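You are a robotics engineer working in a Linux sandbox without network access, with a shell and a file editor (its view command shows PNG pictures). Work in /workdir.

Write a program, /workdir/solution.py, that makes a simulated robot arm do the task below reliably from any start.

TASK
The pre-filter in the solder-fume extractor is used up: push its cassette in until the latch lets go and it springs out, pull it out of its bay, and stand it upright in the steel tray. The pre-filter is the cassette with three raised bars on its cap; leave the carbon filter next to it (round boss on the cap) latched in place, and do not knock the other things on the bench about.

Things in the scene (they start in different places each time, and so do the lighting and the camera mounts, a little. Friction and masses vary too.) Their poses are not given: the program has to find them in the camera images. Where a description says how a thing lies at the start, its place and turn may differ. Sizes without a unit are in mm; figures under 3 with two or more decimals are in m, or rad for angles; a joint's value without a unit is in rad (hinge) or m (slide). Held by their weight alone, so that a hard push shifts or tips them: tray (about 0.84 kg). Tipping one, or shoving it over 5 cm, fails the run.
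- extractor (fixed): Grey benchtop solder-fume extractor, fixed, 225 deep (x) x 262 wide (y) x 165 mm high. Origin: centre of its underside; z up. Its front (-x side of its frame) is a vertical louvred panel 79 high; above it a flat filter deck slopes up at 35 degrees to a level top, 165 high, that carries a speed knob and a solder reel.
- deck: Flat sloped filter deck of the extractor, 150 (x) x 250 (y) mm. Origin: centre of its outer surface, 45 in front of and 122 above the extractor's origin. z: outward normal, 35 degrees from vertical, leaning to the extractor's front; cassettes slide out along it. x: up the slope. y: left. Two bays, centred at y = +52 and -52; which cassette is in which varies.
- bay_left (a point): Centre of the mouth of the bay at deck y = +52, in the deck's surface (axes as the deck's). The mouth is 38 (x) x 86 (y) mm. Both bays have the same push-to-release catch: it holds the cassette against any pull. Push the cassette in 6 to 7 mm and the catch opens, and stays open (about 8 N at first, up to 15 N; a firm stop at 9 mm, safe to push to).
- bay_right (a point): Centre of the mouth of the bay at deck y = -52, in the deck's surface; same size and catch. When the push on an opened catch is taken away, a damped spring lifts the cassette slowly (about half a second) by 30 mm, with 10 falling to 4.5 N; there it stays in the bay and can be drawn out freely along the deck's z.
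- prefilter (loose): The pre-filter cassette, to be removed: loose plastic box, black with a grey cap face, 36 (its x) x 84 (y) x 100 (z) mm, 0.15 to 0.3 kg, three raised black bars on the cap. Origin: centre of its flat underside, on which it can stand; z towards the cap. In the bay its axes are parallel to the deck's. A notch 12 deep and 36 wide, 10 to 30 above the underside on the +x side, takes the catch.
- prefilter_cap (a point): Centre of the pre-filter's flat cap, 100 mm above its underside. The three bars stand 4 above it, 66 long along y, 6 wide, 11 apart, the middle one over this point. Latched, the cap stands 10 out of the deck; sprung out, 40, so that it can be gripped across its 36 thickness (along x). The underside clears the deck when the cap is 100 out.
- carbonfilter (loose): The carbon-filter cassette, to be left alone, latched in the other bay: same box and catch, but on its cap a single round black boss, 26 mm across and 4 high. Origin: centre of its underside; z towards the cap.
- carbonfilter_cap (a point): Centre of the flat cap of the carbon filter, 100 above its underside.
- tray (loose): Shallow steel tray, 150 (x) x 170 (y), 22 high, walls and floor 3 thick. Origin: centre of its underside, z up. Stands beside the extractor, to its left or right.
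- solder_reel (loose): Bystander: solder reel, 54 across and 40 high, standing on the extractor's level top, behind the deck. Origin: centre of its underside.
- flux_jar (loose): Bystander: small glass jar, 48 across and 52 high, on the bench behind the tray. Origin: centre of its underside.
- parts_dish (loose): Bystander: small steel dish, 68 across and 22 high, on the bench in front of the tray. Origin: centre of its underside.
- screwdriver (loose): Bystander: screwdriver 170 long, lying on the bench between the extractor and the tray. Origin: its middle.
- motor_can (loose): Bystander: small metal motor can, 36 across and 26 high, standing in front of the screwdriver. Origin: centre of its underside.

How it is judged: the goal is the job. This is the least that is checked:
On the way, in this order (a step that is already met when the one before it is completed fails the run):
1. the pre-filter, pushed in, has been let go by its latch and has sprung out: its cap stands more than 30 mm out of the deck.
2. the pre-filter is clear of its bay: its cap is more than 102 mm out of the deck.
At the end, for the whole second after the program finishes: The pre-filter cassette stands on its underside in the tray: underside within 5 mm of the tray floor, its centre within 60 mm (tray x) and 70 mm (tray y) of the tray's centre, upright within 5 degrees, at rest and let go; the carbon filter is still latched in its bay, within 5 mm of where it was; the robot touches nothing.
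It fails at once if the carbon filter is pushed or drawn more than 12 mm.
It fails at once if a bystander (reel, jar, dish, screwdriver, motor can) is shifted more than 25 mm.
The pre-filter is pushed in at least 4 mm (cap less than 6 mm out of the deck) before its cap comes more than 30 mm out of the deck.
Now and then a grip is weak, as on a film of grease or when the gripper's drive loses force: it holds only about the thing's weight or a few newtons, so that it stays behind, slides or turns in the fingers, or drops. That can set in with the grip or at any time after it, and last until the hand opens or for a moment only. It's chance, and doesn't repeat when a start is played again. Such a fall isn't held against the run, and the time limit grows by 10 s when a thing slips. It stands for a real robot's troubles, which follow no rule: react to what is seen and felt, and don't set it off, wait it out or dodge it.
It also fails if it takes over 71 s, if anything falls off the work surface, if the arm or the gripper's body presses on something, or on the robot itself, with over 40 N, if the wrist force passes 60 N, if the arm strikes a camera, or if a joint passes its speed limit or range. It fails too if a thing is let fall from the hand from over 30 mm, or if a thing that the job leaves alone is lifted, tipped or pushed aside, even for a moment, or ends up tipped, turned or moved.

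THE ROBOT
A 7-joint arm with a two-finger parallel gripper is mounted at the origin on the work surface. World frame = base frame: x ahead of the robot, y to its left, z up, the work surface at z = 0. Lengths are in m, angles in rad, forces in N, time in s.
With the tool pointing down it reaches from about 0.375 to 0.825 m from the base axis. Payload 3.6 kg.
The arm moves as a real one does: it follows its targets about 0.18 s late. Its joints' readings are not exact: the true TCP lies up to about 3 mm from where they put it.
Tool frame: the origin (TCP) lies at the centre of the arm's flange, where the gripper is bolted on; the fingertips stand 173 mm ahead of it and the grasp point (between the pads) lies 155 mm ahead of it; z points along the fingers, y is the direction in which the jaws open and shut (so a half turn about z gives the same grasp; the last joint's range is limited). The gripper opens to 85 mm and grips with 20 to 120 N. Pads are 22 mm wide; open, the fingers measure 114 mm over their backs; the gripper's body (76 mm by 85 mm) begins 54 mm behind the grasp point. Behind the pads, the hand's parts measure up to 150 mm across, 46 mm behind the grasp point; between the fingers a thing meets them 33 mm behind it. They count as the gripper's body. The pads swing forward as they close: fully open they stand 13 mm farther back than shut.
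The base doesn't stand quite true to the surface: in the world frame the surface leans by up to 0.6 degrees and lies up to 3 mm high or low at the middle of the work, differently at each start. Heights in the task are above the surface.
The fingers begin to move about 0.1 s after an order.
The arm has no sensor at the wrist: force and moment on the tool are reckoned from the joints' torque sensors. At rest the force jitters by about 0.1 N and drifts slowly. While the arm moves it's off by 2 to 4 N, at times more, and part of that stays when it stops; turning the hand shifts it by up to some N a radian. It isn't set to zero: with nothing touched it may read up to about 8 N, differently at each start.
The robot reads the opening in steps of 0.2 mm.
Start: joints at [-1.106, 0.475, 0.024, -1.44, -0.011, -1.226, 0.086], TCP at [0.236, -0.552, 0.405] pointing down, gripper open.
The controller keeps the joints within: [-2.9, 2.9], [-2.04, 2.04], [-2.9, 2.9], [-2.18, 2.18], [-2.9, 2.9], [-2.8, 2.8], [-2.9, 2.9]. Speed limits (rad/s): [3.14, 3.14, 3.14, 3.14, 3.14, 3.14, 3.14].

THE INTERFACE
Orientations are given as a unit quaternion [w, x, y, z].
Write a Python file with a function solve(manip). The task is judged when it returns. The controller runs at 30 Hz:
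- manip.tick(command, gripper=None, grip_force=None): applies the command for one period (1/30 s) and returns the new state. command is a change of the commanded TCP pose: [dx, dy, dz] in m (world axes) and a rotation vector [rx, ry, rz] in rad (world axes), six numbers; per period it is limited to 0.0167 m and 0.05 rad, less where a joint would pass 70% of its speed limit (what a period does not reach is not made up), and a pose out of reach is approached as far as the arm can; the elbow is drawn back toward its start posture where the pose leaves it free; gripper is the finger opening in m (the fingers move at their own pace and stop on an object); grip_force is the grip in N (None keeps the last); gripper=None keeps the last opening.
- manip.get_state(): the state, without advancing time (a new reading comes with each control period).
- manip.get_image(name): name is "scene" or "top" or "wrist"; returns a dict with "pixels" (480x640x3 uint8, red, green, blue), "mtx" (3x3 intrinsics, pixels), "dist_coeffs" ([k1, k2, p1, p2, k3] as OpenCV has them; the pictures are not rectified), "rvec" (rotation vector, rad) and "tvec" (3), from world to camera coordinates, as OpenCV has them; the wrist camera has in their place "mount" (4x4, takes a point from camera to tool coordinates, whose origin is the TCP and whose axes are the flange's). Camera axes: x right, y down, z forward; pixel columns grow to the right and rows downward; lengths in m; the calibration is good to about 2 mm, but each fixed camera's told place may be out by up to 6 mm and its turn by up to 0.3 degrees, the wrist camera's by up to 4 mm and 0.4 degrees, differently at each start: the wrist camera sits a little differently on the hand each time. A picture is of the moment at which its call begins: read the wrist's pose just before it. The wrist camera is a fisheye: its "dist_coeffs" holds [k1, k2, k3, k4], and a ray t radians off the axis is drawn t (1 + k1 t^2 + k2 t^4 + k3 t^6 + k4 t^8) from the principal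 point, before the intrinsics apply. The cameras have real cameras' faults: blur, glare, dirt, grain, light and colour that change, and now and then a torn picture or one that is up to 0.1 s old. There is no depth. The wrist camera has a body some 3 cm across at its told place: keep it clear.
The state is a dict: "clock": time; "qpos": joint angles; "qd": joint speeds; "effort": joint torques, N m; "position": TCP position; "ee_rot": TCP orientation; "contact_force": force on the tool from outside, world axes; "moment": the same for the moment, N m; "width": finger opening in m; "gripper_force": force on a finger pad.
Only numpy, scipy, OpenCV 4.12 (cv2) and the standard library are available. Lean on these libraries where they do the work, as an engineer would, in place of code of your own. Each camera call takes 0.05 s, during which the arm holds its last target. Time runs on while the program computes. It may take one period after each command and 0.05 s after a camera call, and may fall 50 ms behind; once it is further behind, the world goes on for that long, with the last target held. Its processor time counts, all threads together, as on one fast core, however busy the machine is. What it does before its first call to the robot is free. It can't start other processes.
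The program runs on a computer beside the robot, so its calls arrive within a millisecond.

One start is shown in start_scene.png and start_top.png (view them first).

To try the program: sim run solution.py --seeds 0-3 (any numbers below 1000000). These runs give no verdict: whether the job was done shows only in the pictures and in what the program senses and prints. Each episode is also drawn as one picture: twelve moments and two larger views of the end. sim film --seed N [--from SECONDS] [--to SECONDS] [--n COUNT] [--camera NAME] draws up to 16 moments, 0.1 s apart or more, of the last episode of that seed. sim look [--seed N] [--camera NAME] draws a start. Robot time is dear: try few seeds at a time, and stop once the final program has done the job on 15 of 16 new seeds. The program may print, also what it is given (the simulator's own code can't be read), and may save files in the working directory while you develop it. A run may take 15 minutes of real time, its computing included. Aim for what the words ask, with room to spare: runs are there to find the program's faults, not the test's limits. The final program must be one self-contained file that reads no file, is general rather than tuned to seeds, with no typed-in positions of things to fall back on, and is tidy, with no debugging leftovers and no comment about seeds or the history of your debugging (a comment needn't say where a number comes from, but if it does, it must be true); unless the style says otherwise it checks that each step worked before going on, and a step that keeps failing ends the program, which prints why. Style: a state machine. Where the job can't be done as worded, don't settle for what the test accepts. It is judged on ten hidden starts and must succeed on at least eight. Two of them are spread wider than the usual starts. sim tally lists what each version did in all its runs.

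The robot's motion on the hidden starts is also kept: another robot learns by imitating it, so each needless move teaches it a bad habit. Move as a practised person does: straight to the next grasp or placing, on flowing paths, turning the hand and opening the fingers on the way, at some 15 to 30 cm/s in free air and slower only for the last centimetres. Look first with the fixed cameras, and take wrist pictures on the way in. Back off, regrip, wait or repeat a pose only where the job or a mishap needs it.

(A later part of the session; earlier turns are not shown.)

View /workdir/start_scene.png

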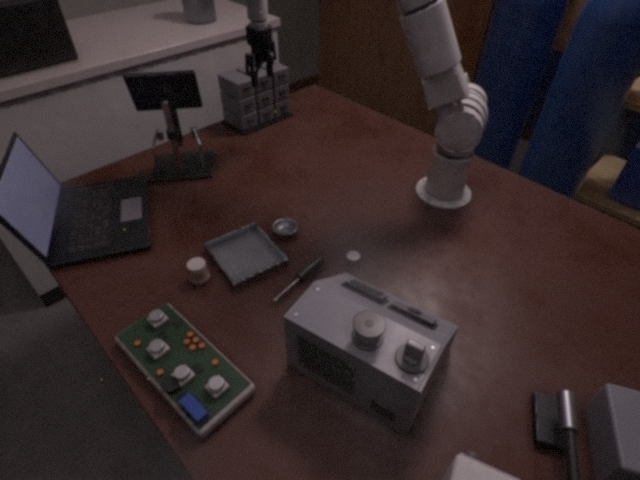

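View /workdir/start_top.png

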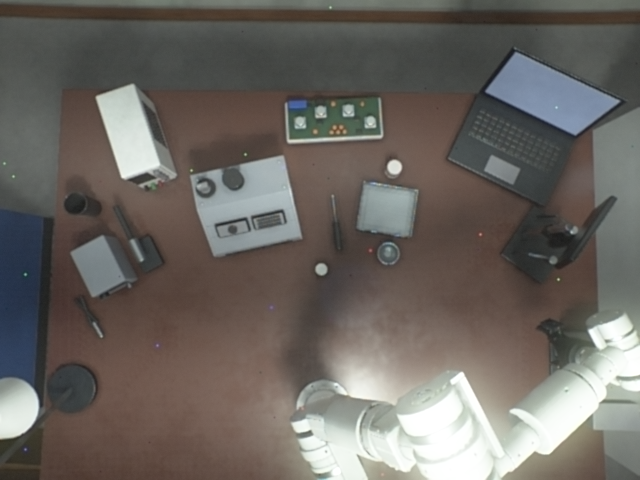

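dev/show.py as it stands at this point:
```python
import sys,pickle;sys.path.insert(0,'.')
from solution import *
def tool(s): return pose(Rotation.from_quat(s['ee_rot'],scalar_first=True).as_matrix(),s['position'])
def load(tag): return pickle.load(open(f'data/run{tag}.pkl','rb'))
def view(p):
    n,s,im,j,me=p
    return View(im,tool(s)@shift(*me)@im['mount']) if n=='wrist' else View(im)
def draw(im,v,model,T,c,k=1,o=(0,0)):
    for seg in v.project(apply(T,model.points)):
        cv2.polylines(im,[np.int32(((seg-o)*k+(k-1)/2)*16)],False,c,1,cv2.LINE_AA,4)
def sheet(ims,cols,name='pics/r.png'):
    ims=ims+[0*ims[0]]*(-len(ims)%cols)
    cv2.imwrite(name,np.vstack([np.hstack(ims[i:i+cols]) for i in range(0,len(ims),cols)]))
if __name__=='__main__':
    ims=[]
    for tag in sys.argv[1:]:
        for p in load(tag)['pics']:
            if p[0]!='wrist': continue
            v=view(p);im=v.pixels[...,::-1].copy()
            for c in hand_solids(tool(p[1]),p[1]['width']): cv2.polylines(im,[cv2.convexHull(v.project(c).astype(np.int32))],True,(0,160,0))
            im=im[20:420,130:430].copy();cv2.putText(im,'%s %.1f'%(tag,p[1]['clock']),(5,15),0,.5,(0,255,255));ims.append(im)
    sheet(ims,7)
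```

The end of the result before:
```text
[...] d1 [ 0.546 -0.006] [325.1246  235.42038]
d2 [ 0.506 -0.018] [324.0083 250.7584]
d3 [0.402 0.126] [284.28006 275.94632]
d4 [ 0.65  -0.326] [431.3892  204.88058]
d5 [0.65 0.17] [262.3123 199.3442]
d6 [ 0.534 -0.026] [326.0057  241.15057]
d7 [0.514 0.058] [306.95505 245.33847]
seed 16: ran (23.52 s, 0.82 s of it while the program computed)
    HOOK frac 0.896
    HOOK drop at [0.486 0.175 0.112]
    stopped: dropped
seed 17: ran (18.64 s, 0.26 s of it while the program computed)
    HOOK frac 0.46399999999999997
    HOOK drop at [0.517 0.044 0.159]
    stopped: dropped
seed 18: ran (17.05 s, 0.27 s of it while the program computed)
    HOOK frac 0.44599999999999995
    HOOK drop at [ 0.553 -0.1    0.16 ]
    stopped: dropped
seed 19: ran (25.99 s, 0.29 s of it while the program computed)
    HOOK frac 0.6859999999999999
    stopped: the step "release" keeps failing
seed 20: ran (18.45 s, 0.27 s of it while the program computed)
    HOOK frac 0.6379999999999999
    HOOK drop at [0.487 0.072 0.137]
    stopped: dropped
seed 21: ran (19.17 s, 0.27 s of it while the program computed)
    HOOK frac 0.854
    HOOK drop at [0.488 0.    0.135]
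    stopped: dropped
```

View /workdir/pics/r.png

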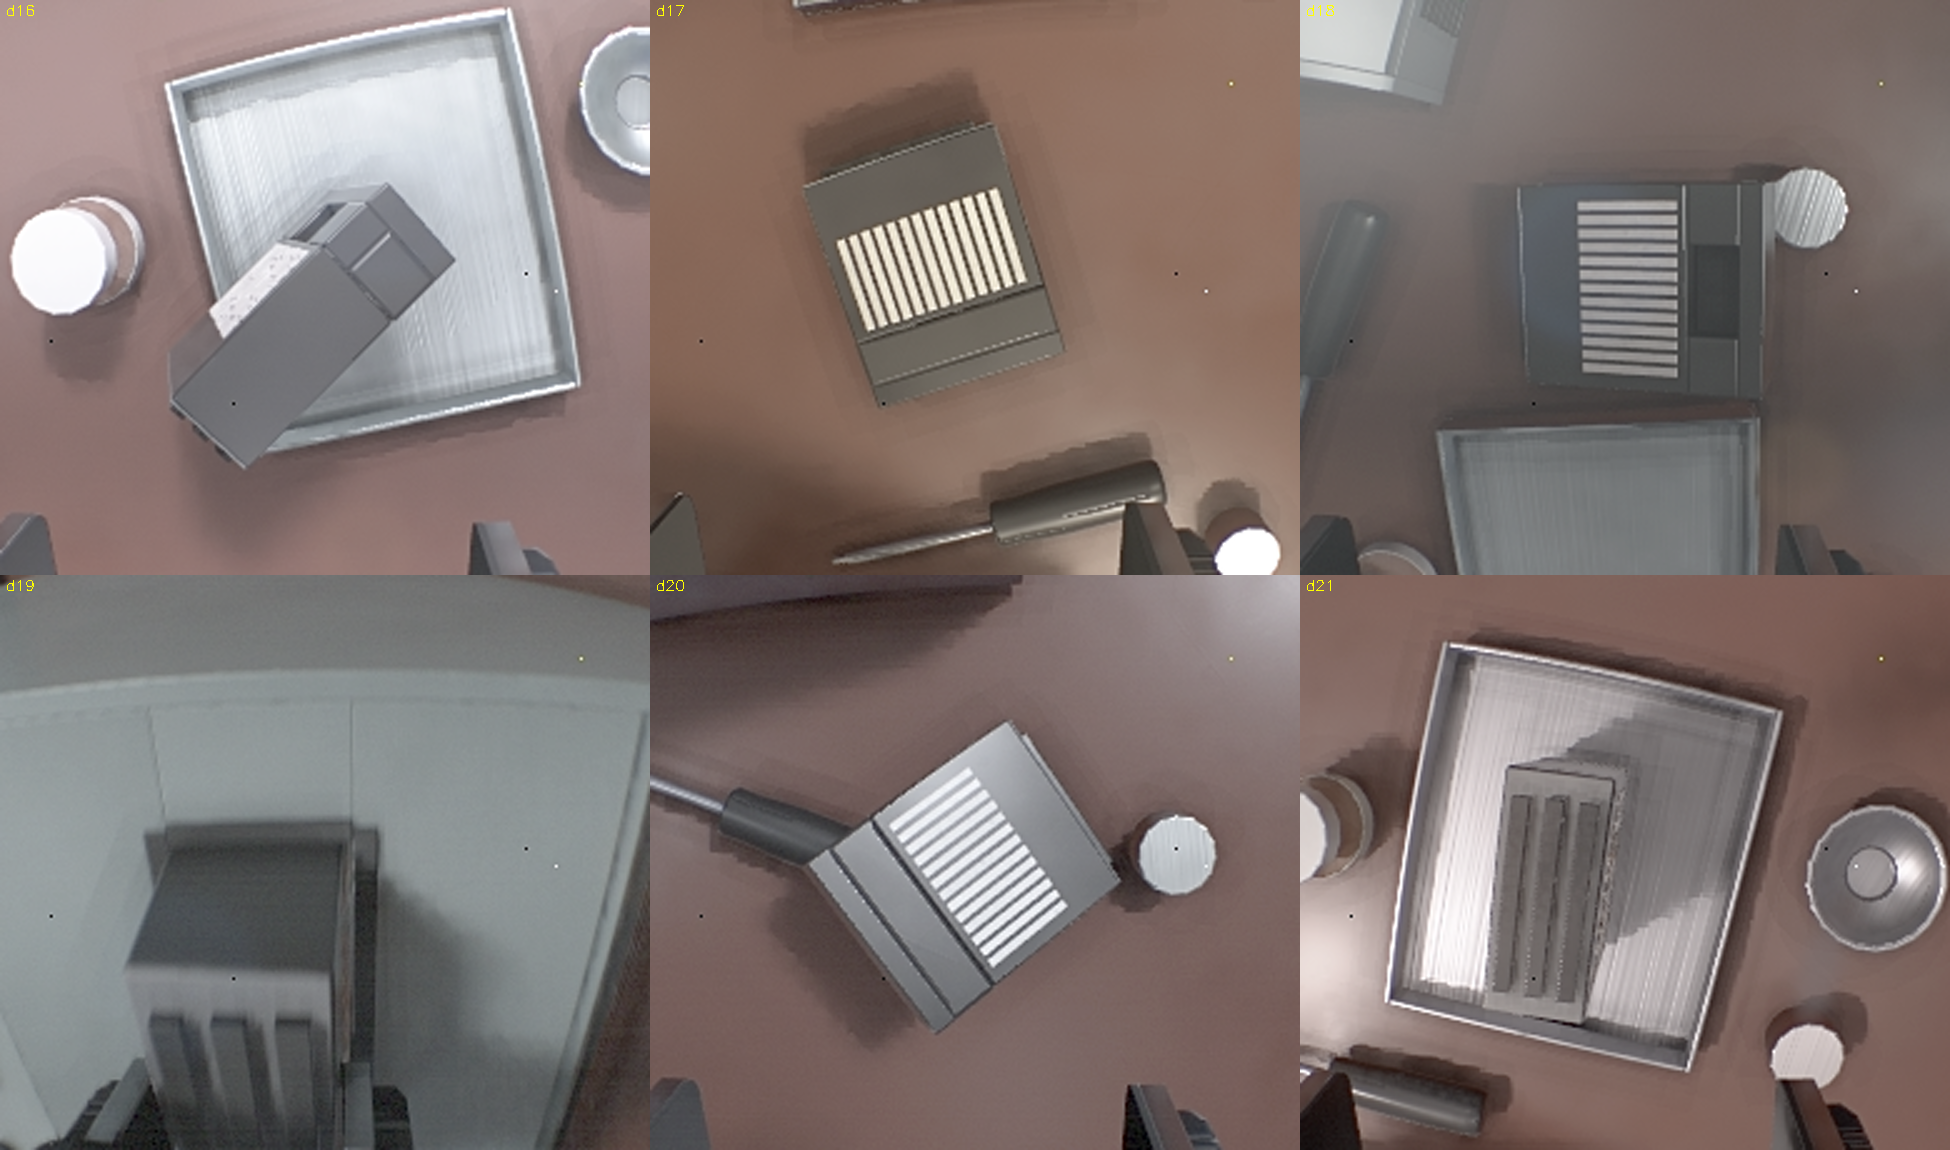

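```bash
cd /workdir; awk '/^seed 16/,/saved/' data/last.log | head -50; awk '/^seed 19:/,/saved/' data/last.log; python3 dev/show.py d19
python3 - <<'E'
import sys,glob;sys.path.insert(0,'dev')
from show import *
np.set_printoptions(precision=1,suppress=True,linewidth=200,floatmode='fixed')
d=load('d19');j=d['pics'][7][3];bay=j['deck']@shift(y=j['side']*.052);t0=d['pics'][6][1]['clock']
for s,c,g,f in d['log']:
    if t0-.8<s['clock']<t0+1: print('%.2f'%s['clock'],(inv(bay)@tool(s)@GRASP@j['held'])[:3,3]*1e3,bay[:3,:3].T@s['contact_force'],'%.2f %.1f'%(s['width']*1e3,s['gripper_force']),np.round(s['qpos'],2).tolist())
E
```

View /workdir/pics/r.png

```text
seed 16: ran (23.52 s, 0.82 s of it while the program computed)
  peaks (forces smoothed over 0.04 s; joint_speed as a share of its limit): {'wrist_N': 39.96, 'joint_speed': 0.45}
  printed:
      0.0 s  survey
      0.0 s  deck at [ 0.529 -0.25 ], tray at [0.472 0.265], pre-filter on the left
      0.0 s  approach
    DBG fingers [-0.  -2.1 -7.9] 0.15369222
    DBG deck 0.098 [4.7 8.  4.6 3.4] 0.613739
    DBG deck 0.068 [ 0.1 -0.7  1.2 -3. ] 0.55214167
    DBG deck 0.043 [-0.   0.2 -0.5  2.1] 0.47426447
      3.6 s  push
    DBG touch 0.0114 0.0087 12.69002389879493
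      4.7 s  release
    DBG cap True 0.43310645 0.25136167
    DBG deck 0.054 [-0.5  2.2  0.  -0. ] 0.43543577
      5.6 s  grasp
    DBG grasp 0.0356 32.38363802433014 [ 0.   0.  26.9] [-3.   1.8 -0.4]
    DBG held 6.6 [ 0.8 -2.3  3.   0. ] 0.21 0.15 32.4
      6.6 s  draw
    HOOK frac 0.896
    DBG held 7.1 [  0.3   1.3 -19.2   0. ] 0.31 0.06 11.9
      7.1 s  the cassette stays behind in the fingers
      7.1 s  regrip
      7.6 s  release
    DBG cap False 0.5457035 0.24714546
    DBG deck 0.054 [-0.2  0.9 -0.  -0. ] 0.43246472
      8.2 s  grasp
    DBG grasp 0.0356 32.50774562358856 [ 0.   0.  26.9] [-2.8  0.9  2. ]
    DBG held 9.2 [ 0.7 -3.5  3.3  0. ] 0.19 0.15 32.5
      9.2 s  draw
    DBG held 9.7 [-0.1  0.4 -0.3  0. ] 0.21 0.2 32.0
    DBG held 10.1 [ 0.5  1.7 -1.7  0. ] 0.22 0.2 32.1
     10.2 s  carry
    HOOK drop at [0.486 0.175 0.112]
    DBG held 12.4 [-2.000e-01 -2.610e+01 -1.280e+01 -2.354e+02] 0.18 0.08 0.0
    DBG held 12.5 [-3.00e-01 -4.48e+01 -7.00e-01 -4.50e+02] 0.23 0.08 0.0
     12.5 s  the cassette has shifted in the fingers
     12.5 s  realign
     13.2 s  the cassette has dropped
     13.2 s  search
    stopped: dropped
    saved 2ef9e2
seed 16 drawn, picture: /workdir/pics/film_63_16.png
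seed 17 drawn, picture: /workdir/pics/film_63_17.png
seed 18 drawn, picture: /workdir/pics/film_63_18.png
seed 19 drawn, picture: /workdir/pics/film_63_19.png
seed 20 drawn, picture: /workdir/pics/film_63_20.png
seed 21 drawn, picture: /workdir/pics/film_63_21.png
6 run
seed 19: ran (25.99 s, 0.29 s of it while the program computed)
  peaks (forces smoothed over 0.04 s; joint_speed as a share of its limit): {'wrist_N': 20.81, 'joint_speed': 0.43}
  printed:
      0.0 s  survey
      0.0 s  deck at [ 0.515 -0.196], tray at [0.65 0.25], pre-filter on the right
      0.0 s  approach
    DBG fingers [ 0.   5.1 -5.1] 0.20620608
    DBG deck 0.097 [ 3.9 -8.5 -2.  -9.8] 0.48833406
    DBG deck 0.069 [-0.2 -1.1  2.7 -2.1] 0.40001035
    DBG deck 0.045 [-0.2  0.1 -0.2  4.8] 0.32495275
      3.4 s  push
    DBG touch 0.0156 0.0086 13.93828945410802
      4.4 s  release
    DBG cap True 0.47719204 0.19573633
    DBG deck 0.053 [-1.1 -0.8  0.   0. ] 0.41909856
      5.3 s  grasp
    DBG grasp 0.0356 31.23978316783905 [-3.7  1.  26.9] [-10.2   4.9  -1.3]
    DBG held 7.4 [-0.3 -2.5 -0.8  0. ] 0.19 0.06 31.2
      7.4 s  draw
    HOOK frac 0.6859999999999999
    DBG held 8.0 [  0.6   0.2 -22.7   0. ] 0.21 0.19 31.3
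    DBG held 8.3 [  0.4   0.9 -22.3  -0. ] 0.22 0.19 32.0
      8.3 s  the cassette stays behind in the fingers
      8.3 s  regrip
      8.7 s  release
    DBG cap False 0.5491076 0.21384017
    DBG deck 0.054 [-0.4 -0.3  0.   0. ] 0.47091952
      9.4 s  grasp
    DBG grasp 0.0356 31.413196921348572 [-3.8  0.6 26.9] [-9.6  4.8 -1.9]
    DBG held 11.5 [ 0.  -2.8 -0.4  0. ] 0.19 0.06 31.4
     11.5 s  draw
    DBG held 12.0 [  0.6   0.1 -24.3   0. ] 0.21 0.19 31.0
    DBG held 12.3 [  0.6   1.6 -24.8   0. ] 0.23 0.19 31.4
     12.3 s  the cassette stays behind in the fingers
     12.3 s  regrip
     12.8 s  release
    DBG cap False 0.54814684 0.2247087
    DBG deck 0.054 [-0.2  0.1 -0.   0. ] 0.47142345
     13.4 s  grasp
    DBG grasp 0.0356 31.25053346157074 [-3.3  0.4 26.9] [-8.7  3.4 -2.6]
    DBG held 15.6 [ 0.1 -2.5 -0.6  0. ] 0.19 0.06 31.3
     15.6 s  draw
    DBG held 16.1 [  0.4   0.9 -22.    0. ] 0.21 0.19 31.1
    DBG held 16.4 [  0.6   0.7 -24.5   0. ] 0.23 0.19 31.7
     16.4 s  the cassette stays behind in the fingers
     16.4 s  regrip
     16.9 s  release
    DBG cap False 0.55350214 0.22163992
    DBG deck 0.054 [-0.  0.  0.  0.] 0.47122583
     17.5 s  grasp
    DBG grasp 0.0356 31.331821382045746 [-3.5  0.6 26.9] [-10.    5.   -0.9]
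    DBG held 19.6 [ 0.1 -2.7 -0.4 -0. ] 0.19 0.06 31.3
     19.6 s  draw
    DBG held 20.1 [  0.2   1.1 -22.5   0. ] 0.21 0.19 31.1
    DBG held 20.5 [  0.5  -0.  -23.5   0. ] 0.24 0.19 31.6
     20.5 s  the cassette stays behind in the fingers
     20.5 s  regrip
     20.9 s  release
    DBG cap False 0.56740373 0.23176092
    DBG deck 0.054 [-0.  -0.2  0.   0. ] 0.47067603
     21.6 s  grasp
    DBG grasp 0.035955999999999995 14.759938716888428 [-3.4  0.4 26.9] [-6.3  3.2 -5.2]
    DBG held 23.7 [ 0.7 -3.3  0.8 -0. ] 0.19 0.08 14.8
     23.7 s  draw
    DBG held 24.2 [  0.6   0.6 -18.5  -0. ] 0.27 0.08 16.0
     24.2 s  the cassette stays behind in the fingers
     24.2 s  regrip
    stopped: the step "release" keeps failing
    saved 3f0fb6
6.66 [ -0.1   0.1 -59.7] [-15.2   1.4   9.2] 35.60 31.4 [-0.89, 0.42, 0.13, -1.97, 1.02, -0.74, 0.15]
6.69 [ -0.1   0.1 -59.8] [-15.2   1.3   9.0] 35.60 31.4 [-0.89, 0.42, 0.13, -1.97, 1.02, -0.74, 0.15]
6.72 [ -0.1   0.1 -59.8] [-15.1   1.7   9.1] 35.60 31.3 [-0.89, 0.42, 0.13, -1.97, 1.02, -0.74, 0.14]
6.76 [ -0.1   0.1 -59.8] [-14.6   1.3   9.0] 35.60 31.3 [-0.89, 0.42, 0.13, -1.97, 1.02, -0.74, 0.14]
6.79 [ -0.1   0.1 -59.8] [-14.3   1.4   9.3] 35.60 31.3 [-0.89, 0.42, 0.13, -1.97, 1.02, -0.74, 0.14]
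6.83 [ -0.1   0.1 -59.8] [-13.9   1.2   9.2] 35.60 31.3 [-0.89, 0.42, 0.13, -1.97, 1.02, -0.74, 0.14]
6.86 [ -0.1   0.1 -59.8] [-13.8   1.5   9.4] 35.60 31.3 [-0.89, 0.42, 0.13, -1.97, 1.02, -0.74, 0.14]
6.89 [ -0.1   0.1 -59.8] [-13.5   1.7   9.0] 35.60 31.3 [-0.89, 0.42, 0.13, -1.97, 1.02, -0.74, 0.14]
6.92 [ -0.1   0.1 -59.8] [-13.5   1.5   8.7] 35.60 31.3 [-0.89, 0.42, 0.13, -1.97, 1.02, -0.74, 0.14]
6.96 [ -0.1   0.1 -59.9] [-13.0   1.5   8.5] 35.60 31.3 [-0.89, 0.42, 0.13, -1.97, 1.02, -0.74, 0.14]
6.99 [ -0.0   0.1 -59.9] [-12.9   1.3   8.2] 35.60 31.3 [-0.89, 0.42, 0.13, -1.97, 1.02, -0.74, 0.14]
7.03 [ -0.0   0.1 -59.9] [-12.5   1.4   8.0] 35.60 31.3 [-0.89, 0.42, 0.13, -1.97, 1.03, -0.74, 0.14]
7.06 [ -0.0   0.1 -59.9] [-12.5   1.5   7.9] 35.60 31.3 [-0.89, 0.42, 0.13, -1.97, 1.03, -0.74, 0.14]
7.09 [ -0.0   0.1 -59.9] [-12.2   1.0   7.7] 35.60 31.3 [-0.89, 0.42, 0.13, -1.97, 1.03, -0.74, 0.14]
7.12 [ -0.0   0.0 -59.9] [-12.2   0.8   7.7] 35.60 31.3 [-0.9, 0.42, 0.13, -1.97, 1.03, -0.74, 0.14]
7.16 [ -0.0   0.0 -59.9] [-11.8   1.0   7.8] 35.60 31.3 [-0.9, 0.42, 0.13, -1.97, 1.03, -0.74, 0.14]
7.19 [ -0.0   0.0 -59.9] [-11.5   0.8   7.7] 35.60 31.3 [-0.9, 0.42, 0.13, -1.97, 1.03, -0.74, 0.14]
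7.22 [ -0.0   0.0 -60.0] [-11.3   0.8   7.9] 35.60 31.3 [-0.9, 0.42, 0.13, -1.97, 1.03, -0.73, 0.14]
7.26 [ -0.0   0.0 -60.0] [-11.0   0.5   7.7] 35.60 31.3 [-0.9, 0.42, 0.13, -1.97, 1.03, -0.73, 0.14]
7.29 [ -0.0   0.0 -60.0] [-10.7   0.5   7.6] 35.60 31.3 [-0.9, 0.42, 0.13, -1.97, 1.03, -0.73, 0.14]
7.33 [ -0.0   0.0 -60.0] [-10.5   0.3   7.8] 35.60 31.3 [-0.9, 0.42, 0.13, -1.97, 1.03, -0.73, 0.14]
7.36 [ -0.0   0.0 -60.0] [-10.5   0.1   7.7] 35.60 31.2 [-0.9, 0.42, 0.13, -1.97, 1.03, -0.73, 0.14]
7.39 [ -0.0   0.0 -60.0] [-10.3   0.1   7.7] 35.60 31.2 [-0.9, 0.42, 0.13, -1.97, 1.03, -0.73, 0.14]
7.42 [ -0.0   0.0 -60.0] [-10.4  -0.2   7.7] 35.60 31.2 [-0.9, 0.42, 0.13, -1.97, 1.03, -0.73, 0.14]
7.51 [  0.0  -0.0 -60.0] [-9.9 -0.6  7.7] 35.60 31.2 [-0.9, 0.42, 0.13, -1.97, 1.03, -0.73, 0.14]
7.54 [  0.0  -0.0 -60.0] [-9.7 -0.9  7.6] 35.60 31.2 [-0.9, 0.42, 0.13, -1.97, 1.03, -0.73, 0.14]
7.58 [  0.0  -0.0 -60.0] [-9.4 -0.8  7.1] 35.60 31.2 [-0.9, 0.42, 0.13, -1.97, 1.03, -0.73, 0.14]
7.61 [ -0.0  -0.0 -60.0] [-8.3 -1.1  6.6] 35.60 31.1 [-0.9, 0.42, 0.13, -1.97, 1.03, -0.73, 0.14]
7.64 [ -0.0  -0.0 -60.0] [-6.9 -1.5  5.6] 35.60 31.1 [-0.9, 0.42, 0.13, -1.97, 1.03, -0.73, 0.14]
7.67 [ -0.0  -0.1 -59.8] [-5.7 -1.5  3.0] 35.60 30.9 [-0.9, 0.42, 0.13, -1.97, 1.03, -0.73, 0.14]
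7.71 [  0.0  -0.1 -59.0] [-7.0 -1.7  1.3] 35.60 31.1 [-0.9, 0.42, 0.13, -1.97, 1.03, -0.73, 0.14]
7.74 [  0.1  -0.1 -57.5] [-7.0 -1.9 -0.2] 35.60 31.1 [-0.9, 0.42, 0.13, -1.97, 1.03, -0.74, 0.14]
7.78 [  0.1  -0.2 -55.8] [-6.8 -1.4 -1.7] 35.60 30.9 [-0.89, 0.41, 0.13, -1.97, 1.03, -0.74, 0.14]
7.81 [  0.1  -0.1 -53.8] [-7.4 -3.5 -2.2] 35.60 31.0 [-0.89, 0.41, 0.12, -1.98, 1.02, -0.74, 0.15]
7.84 [  0.2   0.5 -51.3] [-6.4 -3.1 -2.8] 35.60 31.1 [-0.89, 0.4, 0.12, -1.98, 1.02, -0.74, 0.15]
7.88 [  0.3   1.0 -48.4] [-7.5 -1.8 -2.5] 35.60 31.1 [-0.89, 0.39, 0.12, -1.98, 1.02, -0.75, 0.15]
7.91 [  0.4   1.2 -45.3] [-7.8 -3.0 -2.0] 35.60 31.1 [-0.89, 0.39, 0.12, -1.98, 1.02, -0.75, 0.16]
7.94 [  0.5   1.3 -42.1] [-9.4 -1.7 -1.7] 35.60 31.2 [-0.89, 0.38, 0.12, -1.98, 1.01, -0.76, 0.16]
7.97 [  0.6   1.1 -39.1] [-8.4 -2.5 -2.5] 35.60 31.3 [-0.89, 0.37, 0.11, -1.98, 1.01, -0.76, 0.17]
8.06 [  0.8   0.4 -31.6] [-8.6 -2.5 -0.2] 35.60 31.7 [-0.89, 0.36, 0.11, -1.99, 1.0, -0.77, 0.17]
8.09 [  0.9   0.0 -29.2] [-8.8 -0.6 -1.2] 35.60 31.8 [-0.9, 0.35, 0.11, -1.99, 1.0, -0.78, 0.18]
8.12 [  0.9  -0.0 -26.9] [-7.1 -0.2 -1.8] 35.60 31.8 [-0.9, 0.35, 0.11, -1.99, 1.0, -0.78, 0.18]
8.16 [  1.0   0.1 -24.6] [-8.1 -0.7 -2.7] 35.60 31.7 [-0.9, 0.34, 0.1, -1.99, 0.99, -0.78, 0.18]
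8.19 [  1.1   0.2 -22.1] [-7.6 -1.6 -2.0] 35.60 31.8 [-0.9, 0.34, 0.1, -1.99, 0.99, -0.79, 0.19]
8.22 [  1.2   0.2 -19.4] [-6.3 -3.0 -1.8] 35.60 31.9 [-0.9, 0.33, 0.1, -1.99, 0.99, -0.79, 0.19]
8.26 [  1.3   0.3 -16.5] [-6.5 -2.9 -1.5] 35.60 32.0 [-0.9, 0.33, 0.1, -1.99, 0.99, -0.79, 0.19]
8.34 [ 1.5  0.3 -9.2] [-7.8 -1.8 -1.3] 35.60 32.3 [-0.9, 0.31, 0.09, -2.0, 0.98, -0.81, 0.2]
8.38 [ 1.5  0.2 -6.9] [-6.8 -1.0 -2.8] 35.60 32.4 [-0.9, 0.31, 0.09, -2.0, 0.98, -0.81, 0.21]
8.41 [ 1.6  0.2 -5.0] [-6.6 -2.6 -1.7] 35.60 32.4 [-0.9, 0.3, 0.09, -2.0, 0.98, -0.81, 0.21]
```

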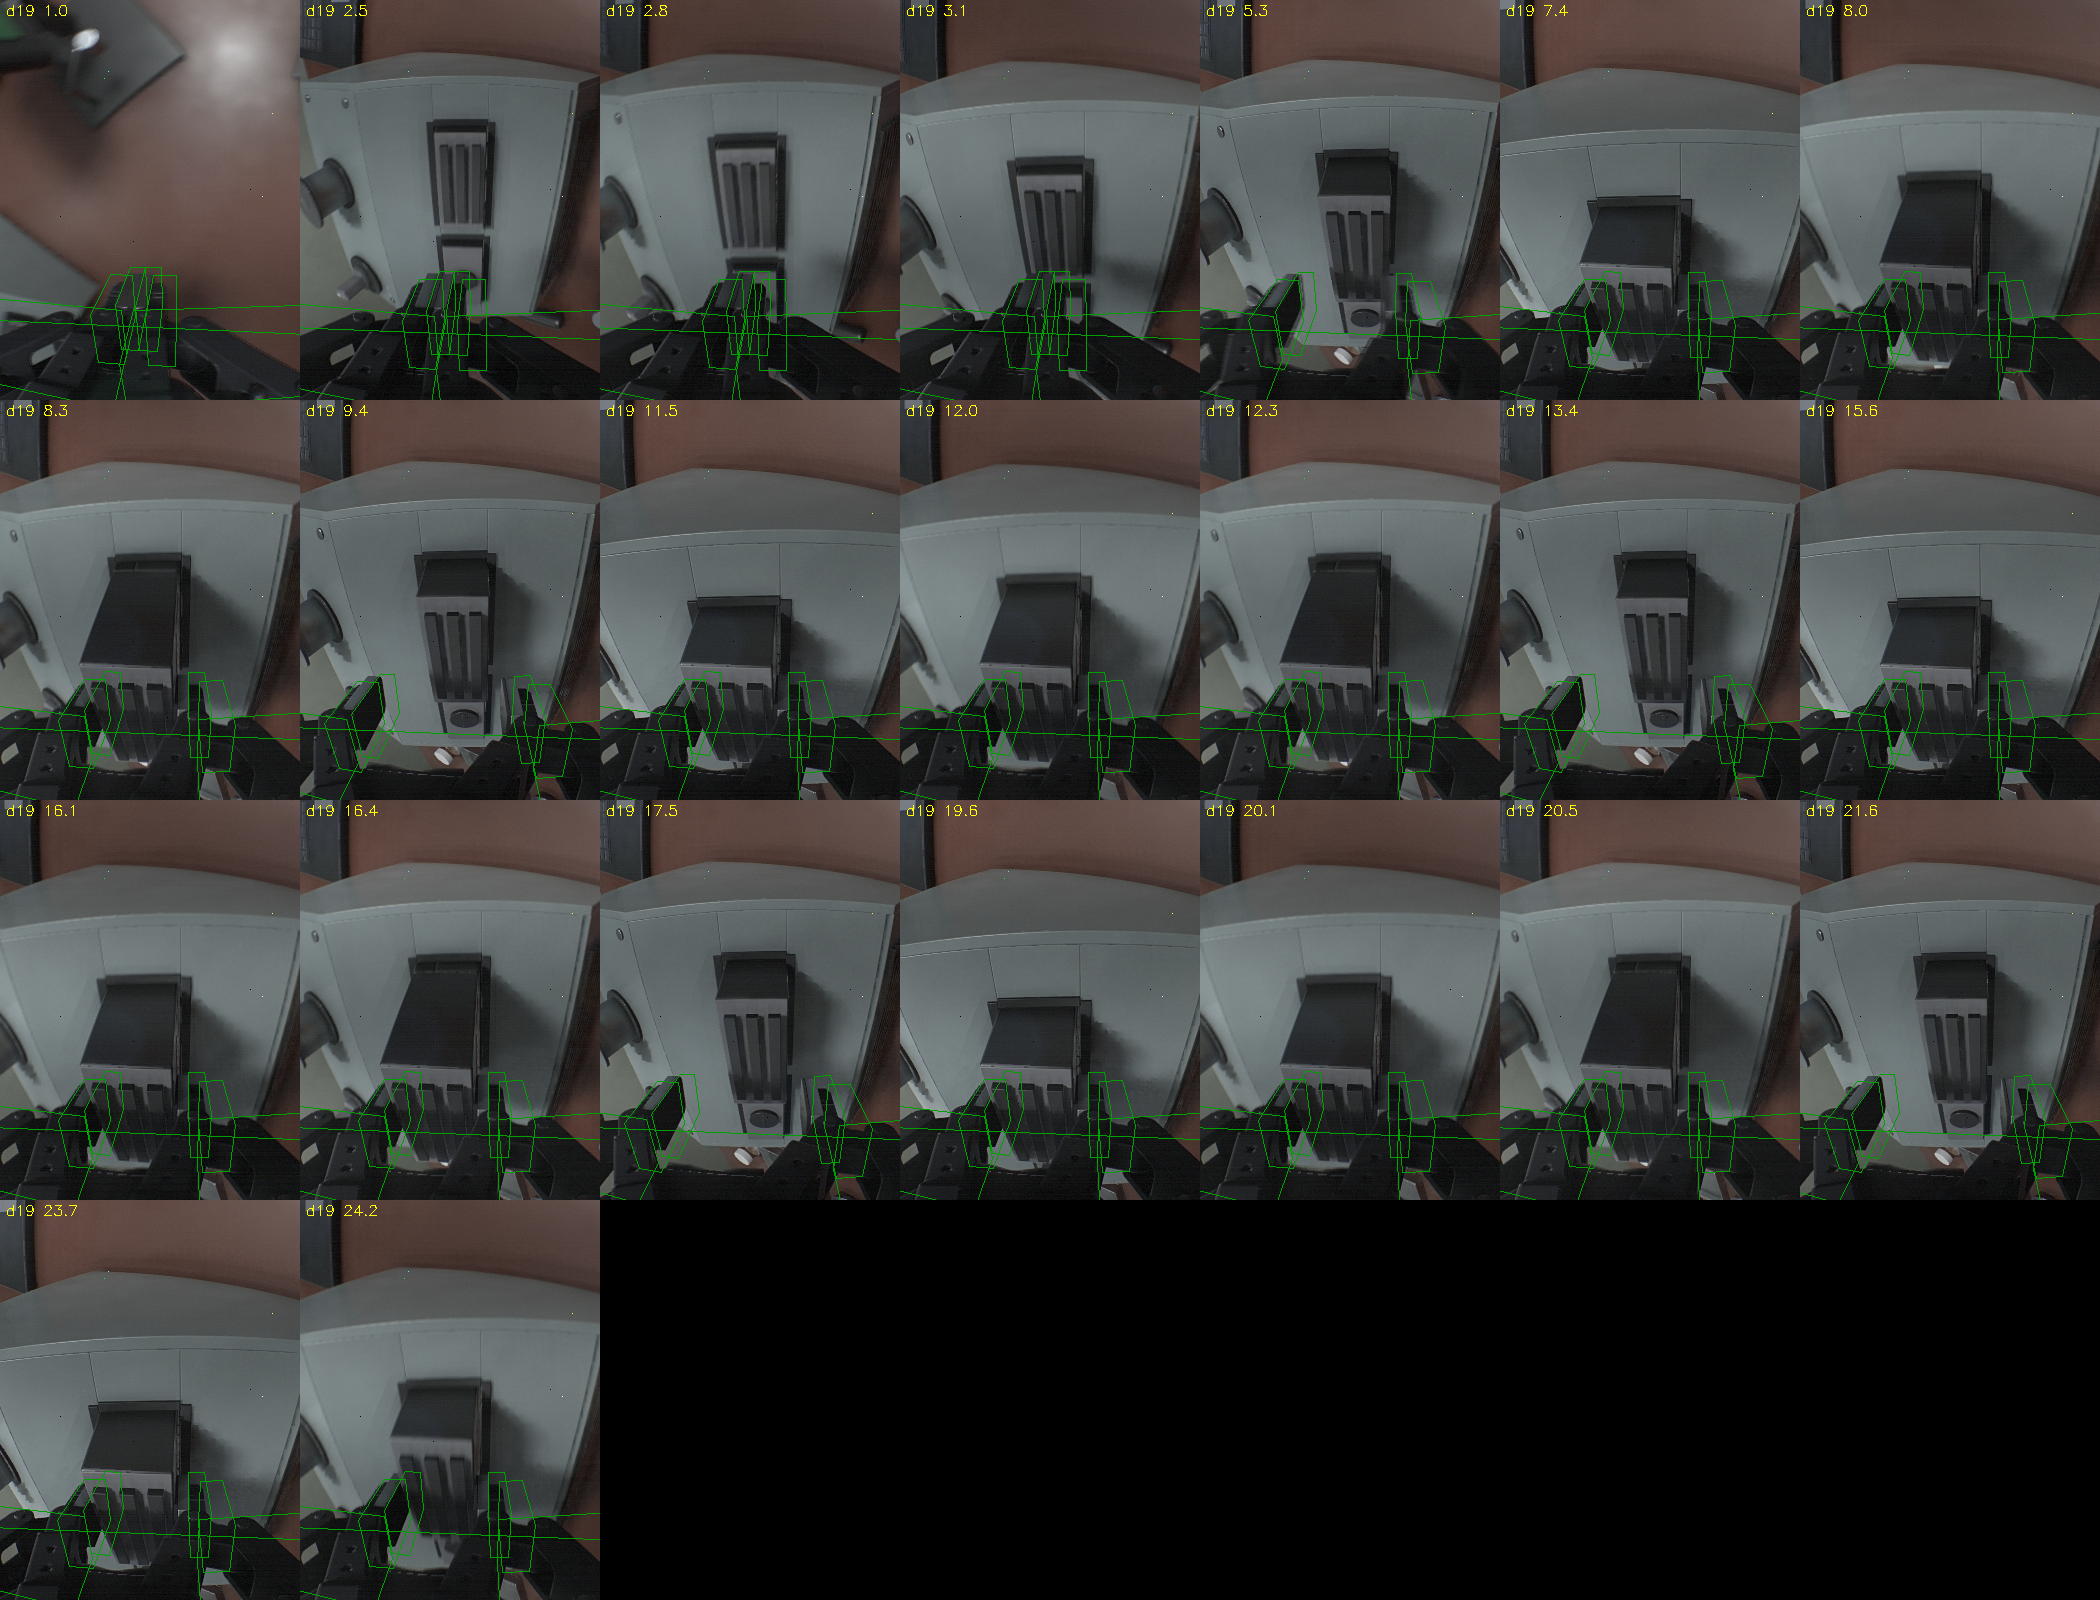

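```bash
cd /workdir; cat > dev/t15.py <<'E'
from show import *
import glob
acc=[];ims=[]
for f in sorted(glob.glob('data/run*.pkl')):
    P=pickle.load(open(f,'rb'))['pics']
    for p in P[2:4]:
        v=View(p[2],np.array(p[2]['mount'])).find_edges(1.)
        seen,sc=v.align(PAD_EDGES,np.eye(4),[(0,.0007,0,0,0,0),(0,0,.001,0,0,0)],(9,14))
        if sc>.55:
            im=v.plan(seen@shift(.011,0,.155)@turn('y',-np.pi/2),(480,640),.0001)[...,0];acc.append(np.log(im+10))
a=np.mean(acc,0);print(len(acc));a=cv2.normalize(a,None,0,255,cv2.NORM_MINMAX).astype(np.uint8)
a=cv2.cvtColor(a,cv2.COLOR_GRAY2BGR)
for z in range(125,186,5): cv2.line(a,(320+(z-155)*10,0),(320+(z-155)*10,10),(0,255,255));cv2.putText(a,str(z),(305+(z-155)*10,25),0,.4,(0,255,255))
for y in range(-20,21,5): cv2.line(a,(0,240+y*10),(10,240+y*10),(0,255,255))
cv2.imwrite('pics/r.png',cv2.resize(a,None,fx=2,fy=2))
E
python3 dev/t15.py
```

View /workdir/pics/r.png

```text
61
```

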